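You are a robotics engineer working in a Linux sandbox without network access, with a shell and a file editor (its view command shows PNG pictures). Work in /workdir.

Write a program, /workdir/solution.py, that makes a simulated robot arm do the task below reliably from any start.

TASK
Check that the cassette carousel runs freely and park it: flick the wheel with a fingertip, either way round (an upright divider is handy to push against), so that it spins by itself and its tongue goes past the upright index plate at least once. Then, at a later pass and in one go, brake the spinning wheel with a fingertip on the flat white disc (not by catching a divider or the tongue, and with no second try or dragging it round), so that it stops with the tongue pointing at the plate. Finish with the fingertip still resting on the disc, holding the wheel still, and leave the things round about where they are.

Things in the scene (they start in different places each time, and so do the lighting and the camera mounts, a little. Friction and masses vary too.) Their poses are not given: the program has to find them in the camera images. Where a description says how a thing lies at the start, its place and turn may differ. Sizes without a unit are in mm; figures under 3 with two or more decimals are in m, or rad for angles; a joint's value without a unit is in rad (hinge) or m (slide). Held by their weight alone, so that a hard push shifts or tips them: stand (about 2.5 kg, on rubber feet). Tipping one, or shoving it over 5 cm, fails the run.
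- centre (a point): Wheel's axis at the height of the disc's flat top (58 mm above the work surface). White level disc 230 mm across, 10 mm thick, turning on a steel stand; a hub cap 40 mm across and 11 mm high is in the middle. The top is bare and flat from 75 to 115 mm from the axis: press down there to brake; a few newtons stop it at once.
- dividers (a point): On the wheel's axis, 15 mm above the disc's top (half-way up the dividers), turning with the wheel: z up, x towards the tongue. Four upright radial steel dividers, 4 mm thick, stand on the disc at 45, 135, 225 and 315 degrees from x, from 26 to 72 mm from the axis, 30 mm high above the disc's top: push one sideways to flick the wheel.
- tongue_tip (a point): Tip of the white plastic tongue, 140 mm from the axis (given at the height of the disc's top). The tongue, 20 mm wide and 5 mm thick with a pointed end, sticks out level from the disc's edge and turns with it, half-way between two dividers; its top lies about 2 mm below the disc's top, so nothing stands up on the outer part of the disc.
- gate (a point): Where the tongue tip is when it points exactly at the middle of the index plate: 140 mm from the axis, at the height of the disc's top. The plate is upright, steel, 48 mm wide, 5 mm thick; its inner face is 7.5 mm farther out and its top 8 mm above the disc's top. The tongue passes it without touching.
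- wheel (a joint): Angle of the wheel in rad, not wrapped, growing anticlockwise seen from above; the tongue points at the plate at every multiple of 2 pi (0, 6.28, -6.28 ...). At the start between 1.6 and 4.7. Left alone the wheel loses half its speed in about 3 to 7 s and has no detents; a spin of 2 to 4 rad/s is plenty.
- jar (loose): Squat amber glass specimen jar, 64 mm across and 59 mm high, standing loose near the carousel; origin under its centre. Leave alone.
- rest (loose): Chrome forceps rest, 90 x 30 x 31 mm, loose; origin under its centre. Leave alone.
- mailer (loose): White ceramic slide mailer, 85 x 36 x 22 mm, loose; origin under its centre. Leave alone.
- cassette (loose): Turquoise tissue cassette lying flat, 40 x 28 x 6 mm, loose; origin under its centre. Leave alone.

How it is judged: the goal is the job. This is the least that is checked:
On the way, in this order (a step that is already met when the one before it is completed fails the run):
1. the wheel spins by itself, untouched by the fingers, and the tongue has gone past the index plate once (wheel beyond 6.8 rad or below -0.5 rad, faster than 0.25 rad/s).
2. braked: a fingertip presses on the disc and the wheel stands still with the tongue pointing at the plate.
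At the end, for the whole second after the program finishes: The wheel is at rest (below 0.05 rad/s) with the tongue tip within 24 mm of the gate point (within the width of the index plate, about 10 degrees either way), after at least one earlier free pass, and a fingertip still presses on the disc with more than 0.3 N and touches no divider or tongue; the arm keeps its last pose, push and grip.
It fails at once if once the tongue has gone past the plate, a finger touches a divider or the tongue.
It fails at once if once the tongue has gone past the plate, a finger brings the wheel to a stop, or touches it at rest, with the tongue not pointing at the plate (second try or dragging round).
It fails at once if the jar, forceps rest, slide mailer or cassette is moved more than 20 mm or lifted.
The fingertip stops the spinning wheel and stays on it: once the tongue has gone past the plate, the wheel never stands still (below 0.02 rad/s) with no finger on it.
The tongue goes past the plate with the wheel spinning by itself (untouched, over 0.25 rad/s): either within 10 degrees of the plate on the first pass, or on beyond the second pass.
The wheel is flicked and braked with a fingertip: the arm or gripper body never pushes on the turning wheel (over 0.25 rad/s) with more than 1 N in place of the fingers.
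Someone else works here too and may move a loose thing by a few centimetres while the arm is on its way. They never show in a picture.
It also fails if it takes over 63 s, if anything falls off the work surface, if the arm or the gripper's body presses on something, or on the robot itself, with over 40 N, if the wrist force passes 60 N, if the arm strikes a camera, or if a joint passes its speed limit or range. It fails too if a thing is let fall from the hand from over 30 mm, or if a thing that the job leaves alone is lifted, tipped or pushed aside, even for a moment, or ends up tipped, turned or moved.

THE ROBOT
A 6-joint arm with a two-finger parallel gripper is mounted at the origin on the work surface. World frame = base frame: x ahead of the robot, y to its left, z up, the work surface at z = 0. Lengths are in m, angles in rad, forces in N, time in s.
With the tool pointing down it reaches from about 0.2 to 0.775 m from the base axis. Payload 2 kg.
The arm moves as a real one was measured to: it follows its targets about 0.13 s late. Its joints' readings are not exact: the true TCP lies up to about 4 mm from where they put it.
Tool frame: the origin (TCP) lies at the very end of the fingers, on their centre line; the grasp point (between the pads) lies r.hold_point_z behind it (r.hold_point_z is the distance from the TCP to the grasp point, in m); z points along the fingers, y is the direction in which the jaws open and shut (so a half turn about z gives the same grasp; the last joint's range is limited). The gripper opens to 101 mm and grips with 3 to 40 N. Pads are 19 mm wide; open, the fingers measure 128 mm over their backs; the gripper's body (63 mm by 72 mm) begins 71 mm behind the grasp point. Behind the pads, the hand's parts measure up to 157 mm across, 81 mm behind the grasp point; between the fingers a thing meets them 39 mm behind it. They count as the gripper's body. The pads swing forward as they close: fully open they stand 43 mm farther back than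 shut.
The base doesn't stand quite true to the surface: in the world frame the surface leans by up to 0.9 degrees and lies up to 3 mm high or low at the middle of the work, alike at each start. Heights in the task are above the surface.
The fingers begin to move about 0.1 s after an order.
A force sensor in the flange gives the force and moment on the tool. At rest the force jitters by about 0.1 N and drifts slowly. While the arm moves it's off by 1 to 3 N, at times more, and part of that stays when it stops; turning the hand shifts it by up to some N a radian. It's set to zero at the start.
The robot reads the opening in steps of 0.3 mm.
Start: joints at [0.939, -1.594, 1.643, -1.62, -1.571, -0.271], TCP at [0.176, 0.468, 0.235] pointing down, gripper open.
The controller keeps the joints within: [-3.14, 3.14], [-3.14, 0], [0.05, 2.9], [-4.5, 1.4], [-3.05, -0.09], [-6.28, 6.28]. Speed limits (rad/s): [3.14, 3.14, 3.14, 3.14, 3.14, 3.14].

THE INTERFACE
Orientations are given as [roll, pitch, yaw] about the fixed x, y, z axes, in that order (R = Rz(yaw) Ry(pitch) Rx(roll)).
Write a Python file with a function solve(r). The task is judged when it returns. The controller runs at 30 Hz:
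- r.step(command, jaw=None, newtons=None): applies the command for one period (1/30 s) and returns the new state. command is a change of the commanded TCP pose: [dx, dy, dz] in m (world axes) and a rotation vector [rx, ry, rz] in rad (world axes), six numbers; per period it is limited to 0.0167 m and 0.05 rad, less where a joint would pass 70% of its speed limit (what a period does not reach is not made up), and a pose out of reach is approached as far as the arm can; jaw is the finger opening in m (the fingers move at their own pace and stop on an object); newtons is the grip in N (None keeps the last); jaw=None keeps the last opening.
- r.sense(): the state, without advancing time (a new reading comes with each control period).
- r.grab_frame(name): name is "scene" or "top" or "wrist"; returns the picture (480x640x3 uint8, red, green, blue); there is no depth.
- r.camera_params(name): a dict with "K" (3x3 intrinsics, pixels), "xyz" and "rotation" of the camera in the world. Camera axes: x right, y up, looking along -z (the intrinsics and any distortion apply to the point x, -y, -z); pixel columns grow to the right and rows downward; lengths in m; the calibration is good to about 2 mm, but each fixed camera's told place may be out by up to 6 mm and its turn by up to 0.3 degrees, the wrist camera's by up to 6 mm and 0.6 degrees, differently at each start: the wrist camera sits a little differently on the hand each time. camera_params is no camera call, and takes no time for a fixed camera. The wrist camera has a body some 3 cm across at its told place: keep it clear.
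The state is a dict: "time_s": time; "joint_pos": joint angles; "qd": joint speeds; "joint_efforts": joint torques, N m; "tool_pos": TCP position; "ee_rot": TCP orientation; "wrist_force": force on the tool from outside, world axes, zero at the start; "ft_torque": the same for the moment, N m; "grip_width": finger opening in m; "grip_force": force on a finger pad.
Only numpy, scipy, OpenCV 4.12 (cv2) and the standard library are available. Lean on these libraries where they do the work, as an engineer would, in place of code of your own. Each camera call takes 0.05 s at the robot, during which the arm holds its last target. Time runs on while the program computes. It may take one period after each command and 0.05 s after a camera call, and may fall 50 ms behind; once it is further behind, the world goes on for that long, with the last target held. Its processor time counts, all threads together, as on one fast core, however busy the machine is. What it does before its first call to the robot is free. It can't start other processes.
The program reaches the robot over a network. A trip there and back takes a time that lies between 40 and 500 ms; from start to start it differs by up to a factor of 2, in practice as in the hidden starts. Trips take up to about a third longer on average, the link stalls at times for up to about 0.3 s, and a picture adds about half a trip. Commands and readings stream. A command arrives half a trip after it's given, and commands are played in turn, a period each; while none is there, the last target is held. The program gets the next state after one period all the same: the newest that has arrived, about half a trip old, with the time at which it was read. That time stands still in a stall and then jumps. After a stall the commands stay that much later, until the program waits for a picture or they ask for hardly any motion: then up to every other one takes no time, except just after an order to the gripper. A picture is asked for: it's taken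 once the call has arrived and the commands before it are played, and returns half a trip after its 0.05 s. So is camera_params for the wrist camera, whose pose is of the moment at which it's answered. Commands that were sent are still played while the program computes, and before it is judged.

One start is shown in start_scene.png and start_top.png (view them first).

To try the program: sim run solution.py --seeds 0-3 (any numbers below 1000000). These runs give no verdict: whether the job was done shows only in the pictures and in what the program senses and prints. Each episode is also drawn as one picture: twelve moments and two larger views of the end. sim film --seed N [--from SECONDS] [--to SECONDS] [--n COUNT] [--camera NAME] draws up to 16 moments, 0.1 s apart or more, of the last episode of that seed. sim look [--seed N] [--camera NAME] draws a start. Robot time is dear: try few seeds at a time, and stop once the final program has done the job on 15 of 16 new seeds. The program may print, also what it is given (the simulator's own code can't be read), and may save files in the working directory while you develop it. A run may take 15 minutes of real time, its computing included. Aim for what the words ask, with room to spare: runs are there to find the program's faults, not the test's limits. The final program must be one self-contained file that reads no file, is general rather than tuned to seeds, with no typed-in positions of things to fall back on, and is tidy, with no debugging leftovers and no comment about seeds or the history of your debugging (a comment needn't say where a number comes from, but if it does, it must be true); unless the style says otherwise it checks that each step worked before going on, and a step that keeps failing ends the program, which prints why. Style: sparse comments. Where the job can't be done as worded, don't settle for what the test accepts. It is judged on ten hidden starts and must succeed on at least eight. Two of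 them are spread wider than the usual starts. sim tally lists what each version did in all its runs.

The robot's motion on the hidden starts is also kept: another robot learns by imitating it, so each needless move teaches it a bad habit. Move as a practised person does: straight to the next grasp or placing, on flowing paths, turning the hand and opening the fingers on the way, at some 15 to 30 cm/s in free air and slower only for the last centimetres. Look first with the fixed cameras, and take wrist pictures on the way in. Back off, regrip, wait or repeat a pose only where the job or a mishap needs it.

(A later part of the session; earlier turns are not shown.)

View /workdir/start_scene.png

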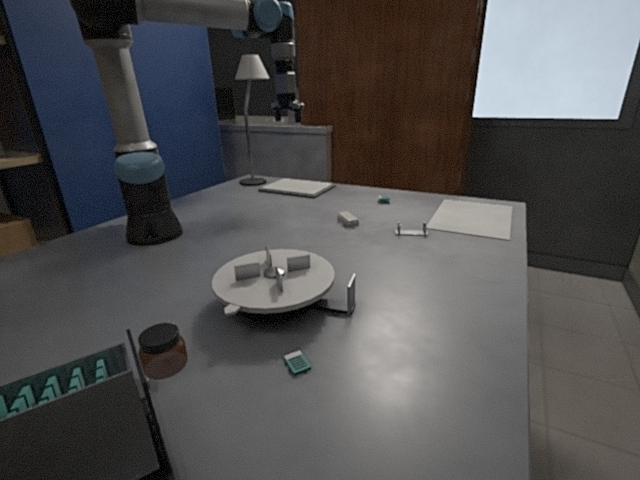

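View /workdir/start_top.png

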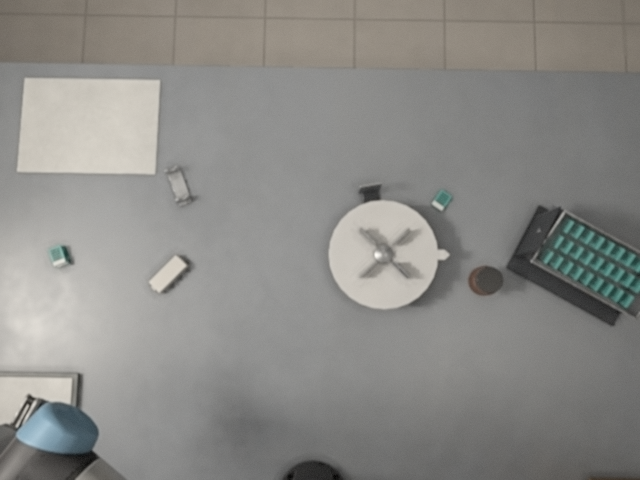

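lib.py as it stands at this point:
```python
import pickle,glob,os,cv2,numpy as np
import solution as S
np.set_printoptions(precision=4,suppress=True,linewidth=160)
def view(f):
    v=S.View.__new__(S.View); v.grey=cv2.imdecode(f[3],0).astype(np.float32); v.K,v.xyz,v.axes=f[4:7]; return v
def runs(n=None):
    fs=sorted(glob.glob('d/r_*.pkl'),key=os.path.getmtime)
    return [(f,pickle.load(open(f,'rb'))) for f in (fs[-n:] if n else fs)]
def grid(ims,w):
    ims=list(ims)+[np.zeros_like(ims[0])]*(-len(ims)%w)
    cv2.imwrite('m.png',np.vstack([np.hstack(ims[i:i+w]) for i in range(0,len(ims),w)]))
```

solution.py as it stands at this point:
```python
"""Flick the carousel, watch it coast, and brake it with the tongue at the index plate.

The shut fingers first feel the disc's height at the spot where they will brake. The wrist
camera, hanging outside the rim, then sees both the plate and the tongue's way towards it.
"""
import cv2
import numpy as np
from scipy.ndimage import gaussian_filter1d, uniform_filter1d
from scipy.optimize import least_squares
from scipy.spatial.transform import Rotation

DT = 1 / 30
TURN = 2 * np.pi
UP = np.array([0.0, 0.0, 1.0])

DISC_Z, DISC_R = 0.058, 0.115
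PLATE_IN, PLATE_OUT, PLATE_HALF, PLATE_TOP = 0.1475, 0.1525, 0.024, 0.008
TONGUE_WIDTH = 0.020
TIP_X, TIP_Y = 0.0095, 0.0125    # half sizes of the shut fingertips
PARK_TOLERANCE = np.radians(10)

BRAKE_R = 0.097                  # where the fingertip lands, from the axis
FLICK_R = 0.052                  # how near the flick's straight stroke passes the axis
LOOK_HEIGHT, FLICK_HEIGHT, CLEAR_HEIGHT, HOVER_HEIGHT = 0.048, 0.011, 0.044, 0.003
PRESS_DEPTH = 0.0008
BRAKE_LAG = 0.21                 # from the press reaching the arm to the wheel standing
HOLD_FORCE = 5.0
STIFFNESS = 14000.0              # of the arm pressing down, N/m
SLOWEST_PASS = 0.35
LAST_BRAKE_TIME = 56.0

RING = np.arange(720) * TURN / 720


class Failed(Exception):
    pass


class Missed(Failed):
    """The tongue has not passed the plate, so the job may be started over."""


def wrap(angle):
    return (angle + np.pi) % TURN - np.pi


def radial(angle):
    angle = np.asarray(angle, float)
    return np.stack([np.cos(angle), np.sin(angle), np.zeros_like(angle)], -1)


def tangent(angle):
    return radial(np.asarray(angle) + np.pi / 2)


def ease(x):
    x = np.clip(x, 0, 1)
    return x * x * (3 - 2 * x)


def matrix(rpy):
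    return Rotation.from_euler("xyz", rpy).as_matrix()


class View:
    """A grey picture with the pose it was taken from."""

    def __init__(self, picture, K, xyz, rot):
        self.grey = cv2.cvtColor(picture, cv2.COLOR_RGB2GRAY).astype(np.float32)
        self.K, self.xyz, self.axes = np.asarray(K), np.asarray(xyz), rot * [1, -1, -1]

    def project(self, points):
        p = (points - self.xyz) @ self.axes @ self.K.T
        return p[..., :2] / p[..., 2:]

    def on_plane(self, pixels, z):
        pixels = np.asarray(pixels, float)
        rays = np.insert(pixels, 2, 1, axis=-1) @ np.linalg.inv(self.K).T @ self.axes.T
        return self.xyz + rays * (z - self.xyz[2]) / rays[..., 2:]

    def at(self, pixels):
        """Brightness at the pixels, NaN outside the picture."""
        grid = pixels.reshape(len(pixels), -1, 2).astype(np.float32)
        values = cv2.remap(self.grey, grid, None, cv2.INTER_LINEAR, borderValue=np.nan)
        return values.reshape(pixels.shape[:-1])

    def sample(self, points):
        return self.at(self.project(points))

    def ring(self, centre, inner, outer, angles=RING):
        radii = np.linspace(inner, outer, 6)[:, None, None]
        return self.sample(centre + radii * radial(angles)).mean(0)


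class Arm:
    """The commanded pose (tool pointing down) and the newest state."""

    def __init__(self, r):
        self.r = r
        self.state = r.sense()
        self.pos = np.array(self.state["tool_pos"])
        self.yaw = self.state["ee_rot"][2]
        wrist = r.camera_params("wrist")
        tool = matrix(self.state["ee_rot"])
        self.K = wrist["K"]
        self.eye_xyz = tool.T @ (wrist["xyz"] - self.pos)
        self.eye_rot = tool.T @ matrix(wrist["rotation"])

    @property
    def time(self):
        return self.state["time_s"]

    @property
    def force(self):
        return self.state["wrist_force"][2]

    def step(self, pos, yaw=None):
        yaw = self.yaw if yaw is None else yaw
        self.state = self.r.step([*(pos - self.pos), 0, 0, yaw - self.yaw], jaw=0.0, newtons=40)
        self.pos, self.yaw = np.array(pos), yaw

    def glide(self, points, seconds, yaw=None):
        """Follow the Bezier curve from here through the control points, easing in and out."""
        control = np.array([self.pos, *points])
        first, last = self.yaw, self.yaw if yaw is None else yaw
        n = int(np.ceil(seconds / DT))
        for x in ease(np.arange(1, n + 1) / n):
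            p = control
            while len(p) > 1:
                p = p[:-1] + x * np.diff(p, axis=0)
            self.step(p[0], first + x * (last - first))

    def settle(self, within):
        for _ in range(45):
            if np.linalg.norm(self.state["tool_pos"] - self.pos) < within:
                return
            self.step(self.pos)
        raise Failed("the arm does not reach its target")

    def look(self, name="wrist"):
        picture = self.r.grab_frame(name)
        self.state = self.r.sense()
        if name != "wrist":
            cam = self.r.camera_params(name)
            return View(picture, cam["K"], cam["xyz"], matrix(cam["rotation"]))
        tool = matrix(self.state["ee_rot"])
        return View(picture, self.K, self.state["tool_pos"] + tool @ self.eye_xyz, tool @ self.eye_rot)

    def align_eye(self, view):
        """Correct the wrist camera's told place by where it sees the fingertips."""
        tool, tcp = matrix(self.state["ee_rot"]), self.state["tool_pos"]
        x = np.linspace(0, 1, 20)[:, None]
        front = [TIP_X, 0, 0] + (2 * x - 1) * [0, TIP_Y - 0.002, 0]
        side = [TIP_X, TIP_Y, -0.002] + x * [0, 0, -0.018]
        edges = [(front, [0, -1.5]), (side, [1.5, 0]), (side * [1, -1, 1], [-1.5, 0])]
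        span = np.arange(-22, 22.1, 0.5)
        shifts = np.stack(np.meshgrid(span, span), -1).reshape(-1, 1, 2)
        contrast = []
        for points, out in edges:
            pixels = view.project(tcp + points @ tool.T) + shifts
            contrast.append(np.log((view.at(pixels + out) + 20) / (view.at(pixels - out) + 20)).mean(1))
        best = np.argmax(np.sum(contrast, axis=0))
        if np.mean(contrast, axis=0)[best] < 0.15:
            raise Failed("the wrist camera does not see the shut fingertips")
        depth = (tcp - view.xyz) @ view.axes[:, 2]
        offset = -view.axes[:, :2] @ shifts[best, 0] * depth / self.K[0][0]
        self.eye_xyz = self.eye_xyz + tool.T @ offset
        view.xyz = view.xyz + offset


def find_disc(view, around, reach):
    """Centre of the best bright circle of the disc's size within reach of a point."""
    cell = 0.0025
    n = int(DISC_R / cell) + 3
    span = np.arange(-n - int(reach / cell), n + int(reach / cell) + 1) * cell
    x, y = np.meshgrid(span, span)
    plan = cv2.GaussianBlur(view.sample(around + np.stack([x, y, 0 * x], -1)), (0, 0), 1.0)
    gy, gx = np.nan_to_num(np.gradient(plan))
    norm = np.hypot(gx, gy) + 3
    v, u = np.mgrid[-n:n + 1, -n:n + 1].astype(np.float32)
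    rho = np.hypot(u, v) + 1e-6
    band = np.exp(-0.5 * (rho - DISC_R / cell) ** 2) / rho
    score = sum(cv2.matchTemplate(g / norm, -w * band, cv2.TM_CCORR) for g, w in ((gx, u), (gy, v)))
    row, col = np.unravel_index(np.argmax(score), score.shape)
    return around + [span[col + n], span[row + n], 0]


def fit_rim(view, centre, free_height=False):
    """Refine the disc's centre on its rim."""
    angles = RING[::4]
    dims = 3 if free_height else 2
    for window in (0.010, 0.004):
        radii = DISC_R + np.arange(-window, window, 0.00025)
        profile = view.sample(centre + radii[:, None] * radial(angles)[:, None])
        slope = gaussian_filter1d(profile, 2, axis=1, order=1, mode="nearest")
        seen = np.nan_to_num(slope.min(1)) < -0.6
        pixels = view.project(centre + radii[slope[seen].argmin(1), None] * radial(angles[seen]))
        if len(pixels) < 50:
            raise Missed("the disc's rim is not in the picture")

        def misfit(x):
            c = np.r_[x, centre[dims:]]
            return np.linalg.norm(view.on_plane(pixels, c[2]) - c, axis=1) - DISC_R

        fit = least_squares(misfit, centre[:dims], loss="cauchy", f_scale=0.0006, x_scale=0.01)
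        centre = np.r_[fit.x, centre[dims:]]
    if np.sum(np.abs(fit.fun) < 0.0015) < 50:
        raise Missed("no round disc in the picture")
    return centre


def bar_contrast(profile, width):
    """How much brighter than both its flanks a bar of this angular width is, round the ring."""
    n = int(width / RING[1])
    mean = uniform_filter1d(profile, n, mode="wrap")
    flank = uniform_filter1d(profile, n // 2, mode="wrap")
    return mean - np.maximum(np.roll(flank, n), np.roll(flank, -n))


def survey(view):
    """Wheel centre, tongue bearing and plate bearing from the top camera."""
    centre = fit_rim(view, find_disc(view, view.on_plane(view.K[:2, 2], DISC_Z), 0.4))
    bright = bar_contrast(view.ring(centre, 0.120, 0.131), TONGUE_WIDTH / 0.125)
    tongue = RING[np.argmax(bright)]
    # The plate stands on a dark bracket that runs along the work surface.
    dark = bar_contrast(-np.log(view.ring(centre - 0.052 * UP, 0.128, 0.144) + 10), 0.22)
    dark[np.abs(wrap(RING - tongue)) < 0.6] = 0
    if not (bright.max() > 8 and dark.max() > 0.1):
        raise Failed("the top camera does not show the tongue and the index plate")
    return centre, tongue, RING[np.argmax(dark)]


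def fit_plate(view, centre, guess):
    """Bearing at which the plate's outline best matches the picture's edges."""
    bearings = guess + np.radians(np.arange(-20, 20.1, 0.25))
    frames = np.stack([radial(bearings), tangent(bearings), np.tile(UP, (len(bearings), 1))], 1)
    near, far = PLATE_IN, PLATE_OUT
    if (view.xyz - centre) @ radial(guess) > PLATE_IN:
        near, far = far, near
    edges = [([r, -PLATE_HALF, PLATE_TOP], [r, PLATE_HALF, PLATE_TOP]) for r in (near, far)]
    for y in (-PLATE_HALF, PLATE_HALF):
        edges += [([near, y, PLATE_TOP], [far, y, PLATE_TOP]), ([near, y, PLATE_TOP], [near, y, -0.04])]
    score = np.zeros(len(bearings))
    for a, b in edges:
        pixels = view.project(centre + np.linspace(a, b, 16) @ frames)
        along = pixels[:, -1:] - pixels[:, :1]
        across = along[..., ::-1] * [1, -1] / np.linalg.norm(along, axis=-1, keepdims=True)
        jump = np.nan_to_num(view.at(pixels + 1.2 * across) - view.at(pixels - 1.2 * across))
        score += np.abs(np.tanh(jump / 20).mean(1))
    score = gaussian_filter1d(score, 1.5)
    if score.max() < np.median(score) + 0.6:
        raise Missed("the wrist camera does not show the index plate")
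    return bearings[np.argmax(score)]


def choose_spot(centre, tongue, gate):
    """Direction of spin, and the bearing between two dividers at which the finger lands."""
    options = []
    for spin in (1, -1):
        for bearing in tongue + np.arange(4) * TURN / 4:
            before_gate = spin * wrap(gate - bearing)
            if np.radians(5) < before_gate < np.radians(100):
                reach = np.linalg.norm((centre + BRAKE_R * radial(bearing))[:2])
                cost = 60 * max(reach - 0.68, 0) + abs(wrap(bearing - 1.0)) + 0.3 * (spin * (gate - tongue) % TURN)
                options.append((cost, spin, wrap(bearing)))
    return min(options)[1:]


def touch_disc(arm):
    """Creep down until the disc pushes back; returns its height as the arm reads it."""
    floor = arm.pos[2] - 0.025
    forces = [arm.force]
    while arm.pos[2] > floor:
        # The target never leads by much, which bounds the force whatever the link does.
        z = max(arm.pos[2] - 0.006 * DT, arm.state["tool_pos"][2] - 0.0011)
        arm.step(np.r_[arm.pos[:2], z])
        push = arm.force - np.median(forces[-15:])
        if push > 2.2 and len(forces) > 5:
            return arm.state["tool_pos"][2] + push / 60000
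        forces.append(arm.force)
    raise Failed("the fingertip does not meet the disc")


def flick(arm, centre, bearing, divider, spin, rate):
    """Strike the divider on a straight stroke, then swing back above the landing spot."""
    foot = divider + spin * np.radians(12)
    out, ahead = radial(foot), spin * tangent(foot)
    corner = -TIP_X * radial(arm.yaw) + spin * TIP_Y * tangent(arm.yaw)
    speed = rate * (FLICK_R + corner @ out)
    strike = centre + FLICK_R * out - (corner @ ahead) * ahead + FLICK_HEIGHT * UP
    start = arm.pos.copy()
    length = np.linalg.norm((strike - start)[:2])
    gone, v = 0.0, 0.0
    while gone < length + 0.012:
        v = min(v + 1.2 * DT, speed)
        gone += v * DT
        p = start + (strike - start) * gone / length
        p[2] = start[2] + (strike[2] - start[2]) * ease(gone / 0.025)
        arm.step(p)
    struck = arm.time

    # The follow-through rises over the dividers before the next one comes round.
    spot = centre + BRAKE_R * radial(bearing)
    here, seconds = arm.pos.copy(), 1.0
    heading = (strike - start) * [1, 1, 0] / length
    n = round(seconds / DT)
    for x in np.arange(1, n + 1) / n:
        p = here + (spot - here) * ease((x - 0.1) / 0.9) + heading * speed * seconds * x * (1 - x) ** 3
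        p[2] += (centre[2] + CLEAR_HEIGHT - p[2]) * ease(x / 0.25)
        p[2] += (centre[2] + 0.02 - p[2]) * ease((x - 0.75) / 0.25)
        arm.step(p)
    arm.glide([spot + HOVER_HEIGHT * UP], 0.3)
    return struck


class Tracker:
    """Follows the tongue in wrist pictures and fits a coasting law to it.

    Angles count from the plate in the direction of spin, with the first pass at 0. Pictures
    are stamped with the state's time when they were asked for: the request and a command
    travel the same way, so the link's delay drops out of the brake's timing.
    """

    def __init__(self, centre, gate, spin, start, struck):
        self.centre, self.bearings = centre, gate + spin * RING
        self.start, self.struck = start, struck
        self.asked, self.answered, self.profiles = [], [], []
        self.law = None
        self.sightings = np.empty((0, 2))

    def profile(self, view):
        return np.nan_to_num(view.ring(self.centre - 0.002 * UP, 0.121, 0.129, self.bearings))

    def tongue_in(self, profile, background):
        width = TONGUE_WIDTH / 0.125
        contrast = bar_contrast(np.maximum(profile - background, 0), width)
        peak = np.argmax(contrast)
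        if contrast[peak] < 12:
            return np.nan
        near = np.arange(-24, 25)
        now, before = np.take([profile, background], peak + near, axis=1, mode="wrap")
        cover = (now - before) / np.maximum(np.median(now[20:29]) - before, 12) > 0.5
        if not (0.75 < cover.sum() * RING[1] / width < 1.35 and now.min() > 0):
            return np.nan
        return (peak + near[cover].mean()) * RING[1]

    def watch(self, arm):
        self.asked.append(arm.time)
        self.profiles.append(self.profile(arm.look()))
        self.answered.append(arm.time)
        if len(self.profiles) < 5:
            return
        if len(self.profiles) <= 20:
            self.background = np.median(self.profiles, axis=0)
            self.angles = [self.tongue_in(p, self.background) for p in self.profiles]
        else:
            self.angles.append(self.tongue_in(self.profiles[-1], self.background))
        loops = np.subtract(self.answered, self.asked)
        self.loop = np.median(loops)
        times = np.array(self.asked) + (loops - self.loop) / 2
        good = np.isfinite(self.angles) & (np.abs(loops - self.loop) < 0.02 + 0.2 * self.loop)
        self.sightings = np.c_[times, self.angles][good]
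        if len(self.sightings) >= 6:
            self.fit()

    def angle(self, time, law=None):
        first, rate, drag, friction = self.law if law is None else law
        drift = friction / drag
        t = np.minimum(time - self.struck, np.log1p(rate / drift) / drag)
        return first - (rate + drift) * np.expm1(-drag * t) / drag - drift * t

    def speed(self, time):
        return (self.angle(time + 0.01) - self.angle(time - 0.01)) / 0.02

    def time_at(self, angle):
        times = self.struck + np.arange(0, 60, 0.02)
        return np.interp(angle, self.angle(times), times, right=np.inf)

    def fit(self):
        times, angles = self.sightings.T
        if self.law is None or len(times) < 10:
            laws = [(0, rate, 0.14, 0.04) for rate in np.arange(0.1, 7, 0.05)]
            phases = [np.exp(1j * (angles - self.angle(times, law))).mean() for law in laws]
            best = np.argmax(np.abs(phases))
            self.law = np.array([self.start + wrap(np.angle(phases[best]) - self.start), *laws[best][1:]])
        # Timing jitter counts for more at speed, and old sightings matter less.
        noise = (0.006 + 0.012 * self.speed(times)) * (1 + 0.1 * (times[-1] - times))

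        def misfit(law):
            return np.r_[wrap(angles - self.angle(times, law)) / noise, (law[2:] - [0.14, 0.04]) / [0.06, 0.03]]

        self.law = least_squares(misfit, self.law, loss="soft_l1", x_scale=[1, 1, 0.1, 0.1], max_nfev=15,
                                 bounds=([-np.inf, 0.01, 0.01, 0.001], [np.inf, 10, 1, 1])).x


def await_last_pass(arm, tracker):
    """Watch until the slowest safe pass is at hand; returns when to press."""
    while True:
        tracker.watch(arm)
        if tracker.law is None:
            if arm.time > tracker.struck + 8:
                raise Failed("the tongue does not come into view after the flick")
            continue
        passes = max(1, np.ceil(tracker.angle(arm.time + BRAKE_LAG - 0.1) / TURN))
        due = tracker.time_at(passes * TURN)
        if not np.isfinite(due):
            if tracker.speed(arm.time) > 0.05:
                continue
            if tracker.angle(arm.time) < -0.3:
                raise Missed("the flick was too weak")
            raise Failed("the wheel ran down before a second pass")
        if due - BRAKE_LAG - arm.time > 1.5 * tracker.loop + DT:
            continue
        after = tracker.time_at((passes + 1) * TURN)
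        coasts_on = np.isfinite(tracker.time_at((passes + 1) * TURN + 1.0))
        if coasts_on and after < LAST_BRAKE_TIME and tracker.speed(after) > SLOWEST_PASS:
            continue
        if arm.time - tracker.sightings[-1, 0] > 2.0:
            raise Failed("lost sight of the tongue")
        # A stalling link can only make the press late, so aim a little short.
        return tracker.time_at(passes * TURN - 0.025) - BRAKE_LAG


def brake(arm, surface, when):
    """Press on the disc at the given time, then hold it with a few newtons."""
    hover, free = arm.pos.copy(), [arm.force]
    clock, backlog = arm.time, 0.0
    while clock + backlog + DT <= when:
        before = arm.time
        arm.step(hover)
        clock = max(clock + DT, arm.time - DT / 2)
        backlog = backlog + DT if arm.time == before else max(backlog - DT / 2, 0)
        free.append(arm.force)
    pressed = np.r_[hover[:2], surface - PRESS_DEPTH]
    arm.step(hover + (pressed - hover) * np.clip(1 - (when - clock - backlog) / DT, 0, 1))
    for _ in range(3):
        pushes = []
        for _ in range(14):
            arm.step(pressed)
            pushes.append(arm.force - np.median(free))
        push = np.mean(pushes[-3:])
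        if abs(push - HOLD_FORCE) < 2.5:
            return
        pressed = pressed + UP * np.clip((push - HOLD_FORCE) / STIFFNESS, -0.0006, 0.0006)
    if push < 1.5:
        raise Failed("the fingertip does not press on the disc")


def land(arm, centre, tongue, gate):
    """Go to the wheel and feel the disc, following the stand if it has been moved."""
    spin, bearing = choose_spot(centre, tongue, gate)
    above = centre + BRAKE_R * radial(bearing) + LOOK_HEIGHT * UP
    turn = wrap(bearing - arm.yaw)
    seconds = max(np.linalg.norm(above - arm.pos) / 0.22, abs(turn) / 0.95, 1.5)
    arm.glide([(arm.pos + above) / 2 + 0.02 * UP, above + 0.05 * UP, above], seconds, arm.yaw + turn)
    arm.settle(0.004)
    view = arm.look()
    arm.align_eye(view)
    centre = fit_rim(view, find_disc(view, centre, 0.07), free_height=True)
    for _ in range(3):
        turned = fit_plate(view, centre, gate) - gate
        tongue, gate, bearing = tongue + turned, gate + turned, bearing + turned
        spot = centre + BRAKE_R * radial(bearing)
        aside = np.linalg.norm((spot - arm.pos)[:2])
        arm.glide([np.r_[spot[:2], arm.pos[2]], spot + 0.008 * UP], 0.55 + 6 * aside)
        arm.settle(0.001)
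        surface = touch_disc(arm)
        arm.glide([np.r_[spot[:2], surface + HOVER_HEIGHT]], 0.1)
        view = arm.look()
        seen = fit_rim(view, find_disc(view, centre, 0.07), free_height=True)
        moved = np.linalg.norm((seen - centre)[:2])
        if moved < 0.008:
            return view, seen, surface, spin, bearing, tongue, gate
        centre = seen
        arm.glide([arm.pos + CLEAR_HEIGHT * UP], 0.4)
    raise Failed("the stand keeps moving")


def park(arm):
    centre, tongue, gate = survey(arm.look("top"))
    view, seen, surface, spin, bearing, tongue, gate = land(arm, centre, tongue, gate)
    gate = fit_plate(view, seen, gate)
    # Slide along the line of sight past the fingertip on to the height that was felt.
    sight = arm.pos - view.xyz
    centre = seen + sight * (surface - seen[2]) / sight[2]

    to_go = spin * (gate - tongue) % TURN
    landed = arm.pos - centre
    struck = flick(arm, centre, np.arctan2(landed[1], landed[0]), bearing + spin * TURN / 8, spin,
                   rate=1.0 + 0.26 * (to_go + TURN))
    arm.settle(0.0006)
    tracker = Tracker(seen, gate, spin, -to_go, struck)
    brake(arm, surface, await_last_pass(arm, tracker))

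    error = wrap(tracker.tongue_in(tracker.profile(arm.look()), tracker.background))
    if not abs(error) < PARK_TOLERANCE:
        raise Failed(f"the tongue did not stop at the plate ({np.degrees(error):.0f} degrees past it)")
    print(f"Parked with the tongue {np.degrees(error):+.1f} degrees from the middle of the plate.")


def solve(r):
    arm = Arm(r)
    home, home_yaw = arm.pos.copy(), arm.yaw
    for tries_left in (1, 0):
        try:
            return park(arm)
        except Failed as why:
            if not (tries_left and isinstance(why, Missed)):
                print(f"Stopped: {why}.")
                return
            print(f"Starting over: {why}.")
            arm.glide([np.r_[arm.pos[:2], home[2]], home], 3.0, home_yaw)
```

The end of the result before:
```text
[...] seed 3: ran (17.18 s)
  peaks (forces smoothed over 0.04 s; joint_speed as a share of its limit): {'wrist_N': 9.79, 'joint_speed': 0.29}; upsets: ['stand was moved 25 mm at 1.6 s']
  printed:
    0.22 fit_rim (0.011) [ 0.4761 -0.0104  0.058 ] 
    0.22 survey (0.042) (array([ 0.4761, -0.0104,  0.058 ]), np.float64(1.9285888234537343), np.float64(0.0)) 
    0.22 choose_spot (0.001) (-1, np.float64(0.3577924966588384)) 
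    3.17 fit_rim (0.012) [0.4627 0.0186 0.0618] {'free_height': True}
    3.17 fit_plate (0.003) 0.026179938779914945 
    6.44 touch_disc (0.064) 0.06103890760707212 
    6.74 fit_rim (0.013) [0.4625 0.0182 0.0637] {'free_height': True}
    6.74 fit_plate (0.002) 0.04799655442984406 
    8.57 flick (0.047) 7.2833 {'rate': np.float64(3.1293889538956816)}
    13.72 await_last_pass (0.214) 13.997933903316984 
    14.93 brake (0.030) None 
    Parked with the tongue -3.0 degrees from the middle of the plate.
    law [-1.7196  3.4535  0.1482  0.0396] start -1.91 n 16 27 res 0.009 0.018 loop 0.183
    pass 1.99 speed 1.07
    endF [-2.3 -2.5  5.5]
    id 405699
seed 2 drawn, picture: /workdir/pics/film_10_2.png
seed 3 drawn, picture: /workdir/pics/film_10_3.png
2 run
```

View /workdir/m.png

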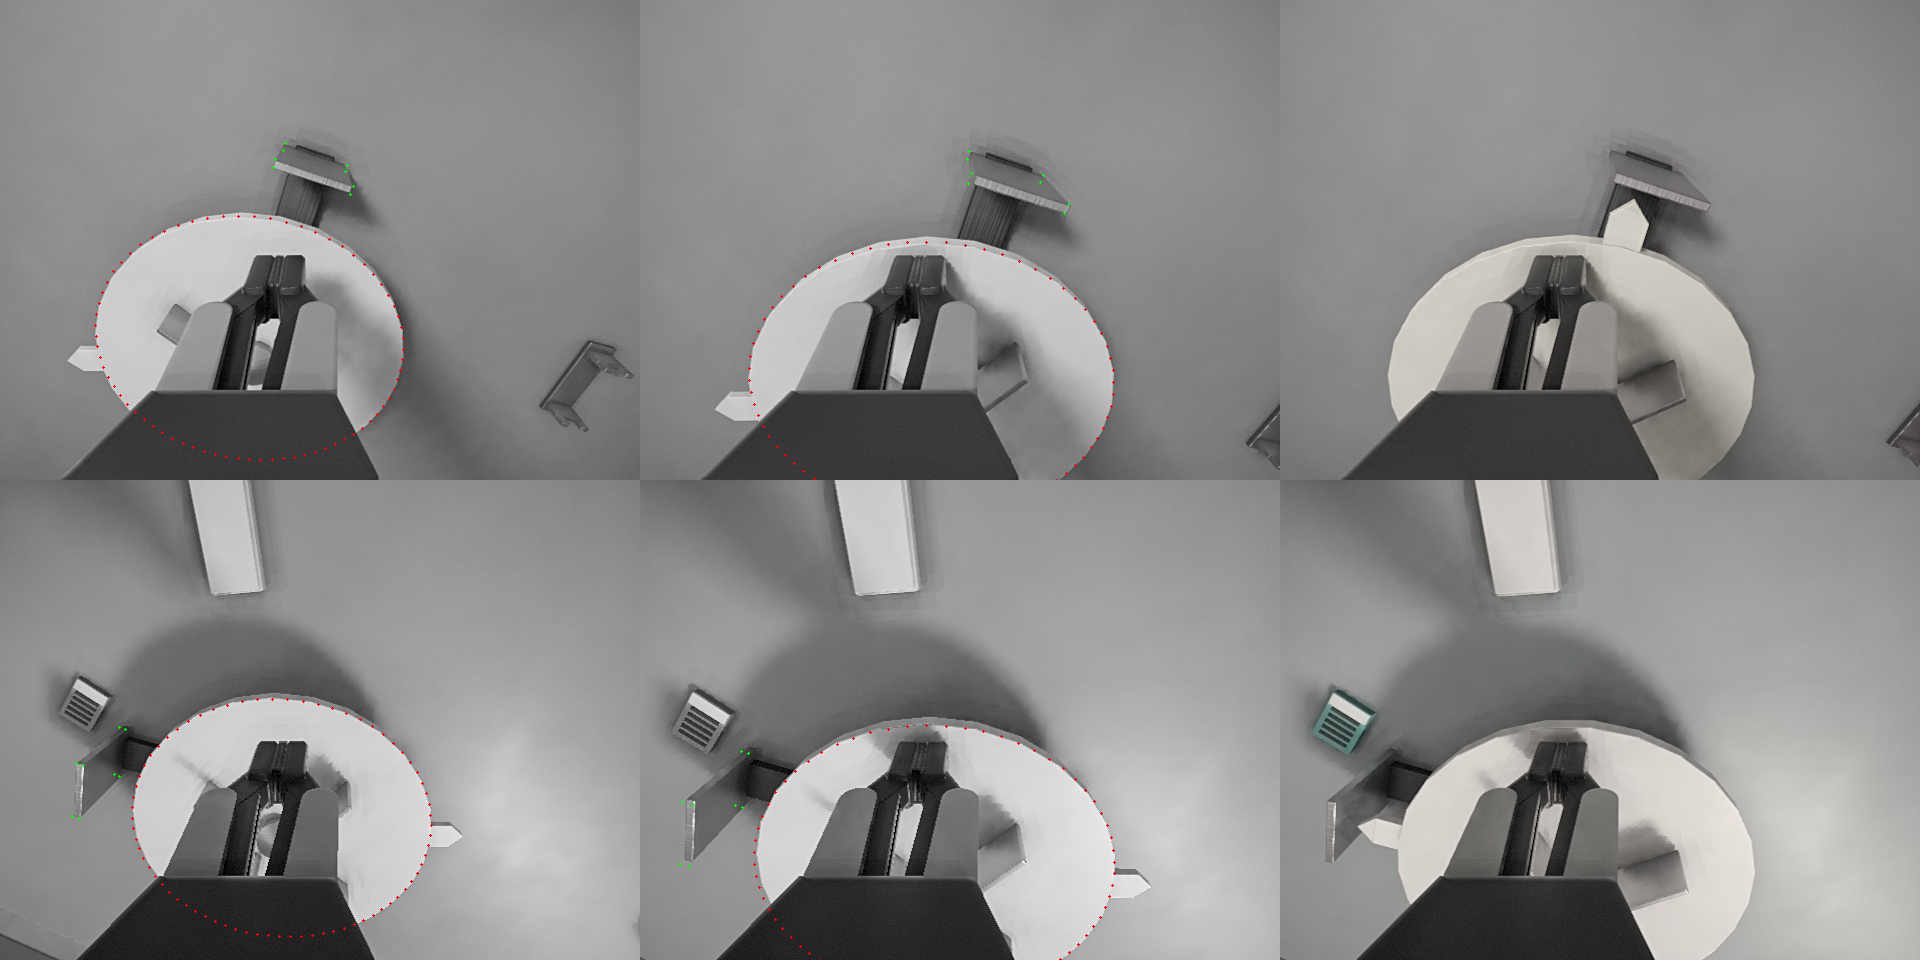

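```bash
cd /workdir; python3 - <<'E'
s=open('solution.py').read()
def rep(a,b):
    global s
    assert s.count(a)==1,a
    s=s.replace(a,b)
def between(a,b,new):
    global s
    i=s.index(a); j=s.index(b,i); s=s[:i]+new+s[j:]
rep("DISC_Z, DISC_R = 0.058, 0.115","DISC_Z, DISC_R, DISC_THICKNESS = 0.058, 0.115, 0.010")
rep("BRAKE_LAG = 0.21 ","BRAKE_LAG = 0.19 ")
between("        def misfit(x):\n            c = np.r_","        fit = least_squares(misfit, centre","""        wall_shows = radial(angles[seen]) @ (view.xyz - centre) > DISC_R

        def misfit(x):
            c = np.r_[x, centre[dims:]]
            top, bottom = (np.linalg.norm((view.on_plane(pixels, c[2] - down) - c)[:, :2], axis=1) - DISC_R
                           for down in (0, DISC_THICKNESS))
            return np.where(wall_shows & (np.abs(bottom) < np.abs(top)), bottom, top)

""")
between("def fit_plate","def flick",'''def plate_match(view, centre, bearings):
    """How well the plate's outline matches the picture's edges at each bearing."""
    frames = np.stack([radial(bearings), tangent(bearings), np.tile(UP, (len(bearings), 1))], 1)
    near, far = PLATE_IN, PLATE_OUT
    if (view.xyz - centre) @ radial(bearings.mean()) > PLATE_IN:
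        near, far = far, near
    edges = [([r, -PLATE_HALF, PLATE_TOP], [r, PLATE_HALF, PLATE_TOP]) for r in (near, far)]
    for y in (-PLATE_HALF, PLATE_HALF):
        edges += [([near, y, PLATE_TOP], [far, y, PLATE_TOP]), ([near, y, PLATE_TOP], [near, y, -0.04])]
    points = np.concatenate([np.linspace(a, b, 12) for a, b in edges])
    pixels = view.project(centre + points @ frames).reshape(len(bearings), len(edges), 12, 2)
    along = pixels[:, :, -1:] - pixels[:, :, :1]
    across = 1.5 * along[..., ::-1] * [1, -1] / np.linalg.norm(along, axis=-1, keepdims=True)
    jump = np.nan_to_num(view.at(pixels + across) - view.at(pixels - across))
    return gaussian_filter1d(np.abs(np.tanh(jump / 20).mean(2)).sum(1), 1.0)


def fit_plate(view, centre, guess, within):
    """The plate's bearing, allowing for a slight lean of the stand against the camera."""
    bearings = guess + np.arange(-within, within, 0.006)
    scores = np.array([plate_match(view, centre + out * radial(guess) + up * UP, bearings)
                       for out in (-0.0015, 0, 0.0015) for up in (-0.004, -0.002, 0, 0.002)])
    if scores.max() < 1.8:
        raise Missed("the wrist camera does not show the index plate")
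    return bearings[np.argmax(scores.max(0))]


def choose_spot(centre, tongue, gate, yaw_now):
    """Direction of spin, bearing of a landing spot between two dividers, and the hand's turn."""
    options = []
    for spin in (1, -1):
        for bearing in tongue + np.arange(4) * TURN / 4:
            before_gate = spin * wrap(gate - bearing)
            if not np.radians(-20) < before_gate < np.radians(135):
                continue
            skew = max(before_gate - np.radians(90), 0)
            turn = wrap(bearing + spin * skew - yaw_now)
            stroke = centre + [[BRAKE_R], [0.065]] * radial([bearing, bearing + spin * np.pi / 2])
            reach = np.linalg.norm(stroke[:, :2], axis=1).max()
            cost = 60 * max(reach - 0.68, 0) + abs(turn) + 3 * skew + 0.3 * (spin * (gate - tongue) % TURN)
            options.append((cost, spin, bearing, turn))
    return min(options)[1:]


def touch_disc(arm):
    """Creep down until the disc pushes back; returns its height as the arm reads it."""
    floor, deadline = arm.pos[2] - 0.020, arm.time + 8
    forces = []
    while arm.pos[2] > floor and arm.time < deadline:
        # The target never leads by much, which bounds the force whatever the link does.
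        z = np.clip(arm.state["tool_pos"][2] - 0.0012, arm.pos[2] - 0.006 * DT, arm.pos[2])
        before = arm.time
        arm.step(np.r_[arm.pos[:2], z])
        height = arm.state["tool_pos"][2]
        if arm.time > before and height < z + 0.003:
            forces.append(arm.force)
            pushes = np.array(forces[-2:]) - np.median(forces[-15:])
            if pushes[0] > 1.0 and pushes[-1] > 2.5:
                return height + pushes[-1] / CONTACT_STIFFNESS
    raise Failed("the fingertip does not meet the disc")


''')
rep("""STIFFNESS = 14000.0              # of the arm pressing down, N/m
""","""SERVO_STIFFNESS = 14000.0        # N per m of commanded height
CONTACT_STIFFNESS = 60000.0      # N per m of measured height
""")
rep("/ STIFFNESS, -0","/ SERVO_STIFFNESS, -0")
between("def flick","class Tracker",'''def flick(arm, centre, divider, spin, rate):
    """Strike the divider on a straight stroke and swing back; returns when it was struck."""
    start = arm.pos.copy()
    foot = divider + spin * np.radians(12)
    out, ahead = radial(foot), spin * tangent(foot)
    corners = [x * radial(arm.yaw) + y * tangent(arm.yaw) for x in (-TIP_X, TIP_X) for y in (-TIP_Y, TIP_Y)]
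    corner = max(corners, key=lambda c: c @ ahead)
    speed = rate * FLICK_R
    stroke = (centre + FLICK_R * out - corner - start) * [1, 1, 0]
    length = np.linalg.norm(stroke)
    heading = stroke / length
    gone, v = 0.0, 0.0
    while gone < length + 0.012:
        v = min(v + 1.2 * DT, speed)
        gone += v * DT
        arm.step(start + gone * heading + (FLICK_HEIGHT - HOVER_HEIGHT) * ease(gone / 0.025) * UP)
    struck = arm.time

    # The follow-through rises over the dividers before the next one comes round.
    here = arm.pos.copy()
    for t in np.arange(1, 39) * DT:
        p = here + (start - here) * ease((t - 0.1) / 0.9) + heading * speed * t * max(1 - t, 0) ** 3
        p[2] = here[2] + (CLEAR_HEIGHT - FLICK_HEIGHT) * ease(t / 0.25)
        p[2] += (start[2] - p[2]) * ease((t - 0.76) / 0.5)
        arm.step(p)
    return struck


''')
rep("FLICK_R = 0.052                  # how near the flick's straight stroke passes the axis","FLICK_R = 0.055                  # where it strikes the divider")
between("def await_last_pass","def brake",'''def await_last_pass(arm, tracker):
    """Watch until the slowest safe pass is at hand; returns when to press."""
    while arm.time < LAST_BRAKE_TIME:
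        tracker.watch(arm)
        if tracker.law is None:
            if arm.time > tracker.struck + 7:
                raise Missed("the tongue does not come round after the flick")
            continue
        stop = TURN * max(1, np.ceil((tracker.angle(arm.time + BRAKE_LAG) - 0.14) / TURN))
        # A stalling link can only make the press late, so aim a little short.
        when = tracker.time_at(stop - 0.025) - BRAKE_LAG
        if not np.isfinite(when) and tracker.speed(arm.time) < 0.02:
            if tracker.angle(arm.time) < -0.3:
                raise Missed("the flick was too weak")
            raise Failed("the wheel ran down before it could be braked")
        if when - arm.time < 1.5 * tracker.loop + DT:
            following = tracker.time_at(stop + TURN)
            if following > LAST_BRAKE_TIME - 2 or tracker.speed(following) < SLOWEST_PASS:
                return when
    raise Failed("no pass came in time")


''')
between("def land","def solve",'''def land(arm, centre, tongue, gate):
    """Go to the wheel, feel the disc and hover over it, following the stand if it is moved."""
    spin, bearing, turn = choose_spot(centre, tongue, gate, arm.yaw)
    above = centre + BRAKE_R * radial(bearing) + LOOK_HEIGHT * UP
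    swing = np.arctan2(above[1], above[0]) - np.arctan2(arm.pos[1], arm.pos[0])
    seconds = max(np.linalg.norm(above - arm.pos) / 0.22, abs(turn) / 0.95, abs(turn - swing) / 1.25)
    arm.glide([(arm.pos + above) / 2 + 0.02 * UP, above + 0.05 * UP, above], seconds, arm.yaw + turn)
    arm.settle(0.004)
    view = arm.look()
    arm.align_eye(view)
    centre = fit_rim(view, find_disc(view, centre, 0.07), free_height=True)
    for _ in range(3):
        turned = fit_plate(view, centre, gate, 0.35) - gate
        gate, bearing = gate + turned, bearing + turned
        spot = np.r_[(centre + BRAKE_R * radial(bearing))[:2], (centre[2] + DISC_Z) / 2]
        aside = np.linalg.norm((spot - arm.pos)[:2])
        arm.glide([np.r_[spot[:2], arm.pos[2]], spot + 0.007 * UP], 0.5 + 6 * aside)
        surface = touch_disc(arm)
        arm.glide([np.r_[spot[:2], surface + HOVER_HEIGHT]], 0.1)
        view = arm.look()
        before, centre = centre, fit_rim(view, find_disc(view, centre, 0.07), free_height=True)
        # Slide along the line of sight past the fingertip on to the height that was felt.
        sight = arm.pos - view.xyz
        felt = centre + sight * (surface - centre[2]) / sight[2]
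        on_bare_ring = abs(np.linalg.norm((arm.pos - felt)[:2]) - BRAKE_R) < 0.008
        if on_bare_ring and np.linalg.norm((centre - before)[:2]) < 0.008:
            return felt, gate, spin, bearing
        arm.glide([arm.pos + CLEAR_HEIGHT * UP], 0.4)
    raise Failed("the fingertip keeps landing off its spot on the disc")


def park(arm):
    centre, tongue, gate = survey(arm.look("top"))
    tongue_from_gate = tongue - gate
    centre, gate, spin, bearing = land(arm, centre, tongue, gate)
    surface = centre[2]

    to_go = -spin * tongue_from_gate % TURN
    struck = flick(arm, centre, bearing + spin * TURN / 8, spin, rate=0.9 + 0.26 * (to_go + TURN))
    arm.settle(0.0006)
    view = arm.look()
    centre = fit_rim(view, centre, free_height=True)
    tracker = Tracker(centre, fit_plate(view, centre, gate, 0.12), spin, -to_go, struck)
    brake(arm, surface, await_last_pass(arm, tracker))

    error = wrap(tracker.tongue_in(tracker.profile(arm.look()), tracker.background))
    if np.isnan(error):
        raise Failed("the tongue cannot be seen after braking")
    if abs(error) > PARK_TOLERANCE:
        raise Failed(f"the tongue stopped {np.degrees(error):+.0f} degrees from the plate")
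    print(f"Parked with the tongue {np.degrees(error):+.1f} degrees from the middle of the plate.")


''')
open('solution.py','w').write(s)
E
for s in $(seq 100 135); do sim look --seed $s --camera top | awk '{print $2}'; done > looks.txt
cat > t1.py <<'E'
from lib import *
c=pickle.load(open('d/s_392663.pkl','rb'))['top'][0]; ims=[]
for f in open('looks.txt').read().split():
    im=cv2.imread(f); v=S.View(im[...,::-1].copy(),c['K'],c['xyz'],S.matrix(c['rotation']))
    try: C,t,g=S.survey(v)
    except Exception as e: print(f,e); continue
    b=S.bar_contrast(v.ring(C,.12,.131),.16); d=S.bar_contrast(-np.log(v.ring(C-.052*S.UP,.128,.144)+10),.22)
    print(C[:2],np.degrees(S.wrap(g)).round(),((t-g)%S.TURN).round(2),'tongue',b.max().round(),b[abs(S.wrap(S.RING-t))>.3].max().round(),'plate',d.max().round(2),d[abs(S.wrap(S.RING-g))>.3].max().round(2),np.round(S.choose_spot(C,t,g,1.21),2))
    p=v.project(C); z=cv2.resize(cv2.getRectSubPix(im,(180,180),tuple(p)),None,fx=1.7,fy=1.7)
    for a,r,col in((t,.145,(0,0,255)),(g,.15,(0,255,0))): cv2.circle(z,tuple(np.int32((v.project(C+r*S.radial(a))-p+90)*1.7)),2,col,-1)
    ims.append(z)
grid(ims,6)
for f,O in runs():
    print([e[3] for e in O['ev'] if e[0] in('fit_rim','fit_plate')])
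    C=O['trk']['centre']; g=O['trk']['bearings'][0]
    for i in (1,2,3,4,8):
        v=view(O['fr'][i]); c2=S.fit_rim(v,S.find_disc(v,C,.07),True); g2=S.fit_plate(v,c2,g,.35); print(c2,g2,S.plate_match(v,c2,g2+np.arange(-.1,.1,.006)).max())
E
python3 t1.py
```

View /workdir/m.png

```text
[ 0.5761 -0.0665] -49.0 4.65 tongue 60.0 3.0 plate 0.15 0.09 [-1.    6.93 -0.56]
[0.6251 0.0698] 39.0 2.45 tongue 47.0 4.0 plate 0.26 0.03 [-1.    7.85  0.36]
[0.5603 0.0181] -13.0 3.66 tongue 63.0 3.0 plate 0.36 0.1 [-1.    6.57 -0.92]
[ 0.4891 -0.1556] 3.0 4.26 tongue 66.0 18.0 plate 0.32 0.13 [-1.    7.45 -0.04]
[ 0.5783 -0.0173] -35.0 2.82 tongue 100.0 3.0 plate 0.26 0.04 [-1.    6.92 -0.57]
[0.5545 0.0866] -12.0 2.91 tongue 74.0 3.0 plate 0.4 0.09 [-1.    7.4  -0.09]
[0.5909 0.0166] -11.0 4.62 tongue 103.0 14.0 plate 0.5 0.1 [-1.    7.57  0.08]
[ 0.5671 -0.0577] 28.0 3.1 tongue 70.0 3.0 plate 0.61 0.02 [-1.    6.73 -0.76]
[ 0.4973 -0.0638] -36.0 2.47 tongue 67.0 3.0 plate 0.29 0.05 [-1.    6.55 -0.94]
[ 0.6011 -0.0628] -48.0 3.44 tongue 71.0 18.0 plate 0.28 0.09 [-1.    7.32 -0.47]
[ 0.559  -0.0947] -22.0 2.29 tongue 108.0 5.0 plate 0.41 0.03 [-1.    6.61 -0.88]
[ 0.461  -0.1179] 11.0 3.92 tongue 76.0 2.0 plate 0.45 0.02 [-1.    7.24 -0.25]
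[0.5705 0.0346] -51.0 1.93 tongue 71.0 5.0 plate 0.52 0.04 [-1.    1.03 -0.54]
[ 0.5323 -0.1793] 25.0 3.02 tongue 66.0 2.0 plate 0.41 0.01 [-1.    8.16  0.67]
[ 0.4865 -0.1664] 16.0 3.61 tongue 99.0 2.0 plate 0.5 0.15 [-1.    7.03 -0.46]
[ 0.6369 -0.1108] 49.0 1.46 tongue 100.0 5.0 plate 0.26 0.03 [-1.    2.31  1.1 ]
[0.5702 0.0058] 66.0 3.16 tongue 70.0 3.0 plate 0.32 0.04 [ 1.    7.45 -0.04]
[ 0.5698 -0.1802] -9.0 3.15 tongue 118.0 3.0 plate 0.33 0.2 [-1.    7.7   0.19]
[0.575  0.0851] -28.0 3.28 tongue 54.0 1.0 plate 0.49 0.02 [-1.    7.51 -0.12]
/workdir/pics/look_29.png the top camera does not show the tongue and the index plate
[0.5757 0.0029] 20.0 3.35 tongue 65.0 1.0 plate 0.35 0.01 [ 1.    6.85 -0.64]
[0.5624 0.0454] -8.0 3.49 tongue 114.0 2.0 plate 0.38 0.02 [ 1.    6.49 -1.  ]
[ 0.5843 -0.0877] -41.0 4.19 tongue 93.0 3.0 plate 0.25 0.08 [-1.    6.61 -0.88]
[0.5288 0.0007] -42.0 2.18 tongue 59.0 3.0 plate 0.57 0.02 [-1.    6.16 -1.33]
[ 0.6004 -0.0099] 46.0 3.6 tongue 55.0 2.0 plate 0.45 0.04 [-1.    7.54  0.05]
/workdir/pics/look_35.png the top camera does not show the tongue and the index plate
[ 0.6388 -0.0098] 62.0 1.89 tongue 108.0 6.0 plate 0.38 0.07 [1.  7.7 0.2]
[ 0.5895 -0.0463] 68.0 2.51 tongue 103.0 4.0 plate 0.33 0.16 [-1.    8.41  0.92]
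[ 0.5477 -0.0331] -16.0 1.83 tongue 76.0 3.0 plate 0.33 0.04 [-1.    1.55  0.08]
[ 0.5608 -0.1458] 33.0 3.97 tongue 63.0 3.0 plate 0.46 0.03 [-1.    7.69  0.19]
[ 0.5022 -0.064 ] -4.0 3.95 tongue 104.0 13.0 plate 0.63 0.21 [-1.    7.02 -0.47]
[0.5119 0.0193] -24.0 1.84 tongue 89.0 2.0 plate 0.55 0.11 [-1.    1.42 -0.06]
[ 0.4868 -0.0437] 15.0 4.28 tongue 105.0 3.0 plate 0.49 0.09 [-1.    7.68  0.19]
[ 0.5624 -0.0891] -9.0 3.49 tongue 64.0 7.0 plate 0.22 0.02 [ 1.    6.47 -1.03]
[0.5722 0.0718] 25.0 2.5 tongue 85.0 19.0 plate 0.37 0.04 [-1.    7.65  0.16]
[0.5965 0.0486] 47.0 2.36 tongue 76.0 12.0 plate 0.29 0.06 [-1.    7.89  0.4 ]
[array([ 0.4761, -0.0104,  0.058 ]), array([0.4627, 0.0186, 0.0618]), np.float64(0.026179938779914945), array([0.4625, 0.0182, 0.0637]), np.float64(0.04799655442984406)]
[0.4611 0.0183 0.0616] 0.027996554429844375 2.821358
[0.4615 0.0176 0.0633] 0.03399655442984438 2.4715219
[0.461  0.0169 0.0613] 0.03399655442984438 2.4763033
[0.4608 0.0171 0.0617] 0.03399655442984438 2.366359
[0.4609 0.0171 0.0617] 0.03399655442984438 2.4444065
[array([ 0.6094, -0.1224,  0.058 ]), array([ 0.6188, -0.1287,  0.0542]), np.float64(5.070181477043527), array([ 0.6194, -0.1296,  0.0574]), np.float64(5.070181477043527)]
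[ 0.6188 -0.1286  0.0542] 5.092181477043527 3.6974359
[ 0.6194 -0.1294  0.0572] 5.062181477043527 2.5792792
[ 0.6205 -0.1295  0.0561] 5.074181477043528 2.3145864
[ 0.6205 -0.1298  0.0565] 5.074181477043528 1.7347357
[ 0.6205 -0.1294  0.0559] 5.062181477043527 2.5225527
```

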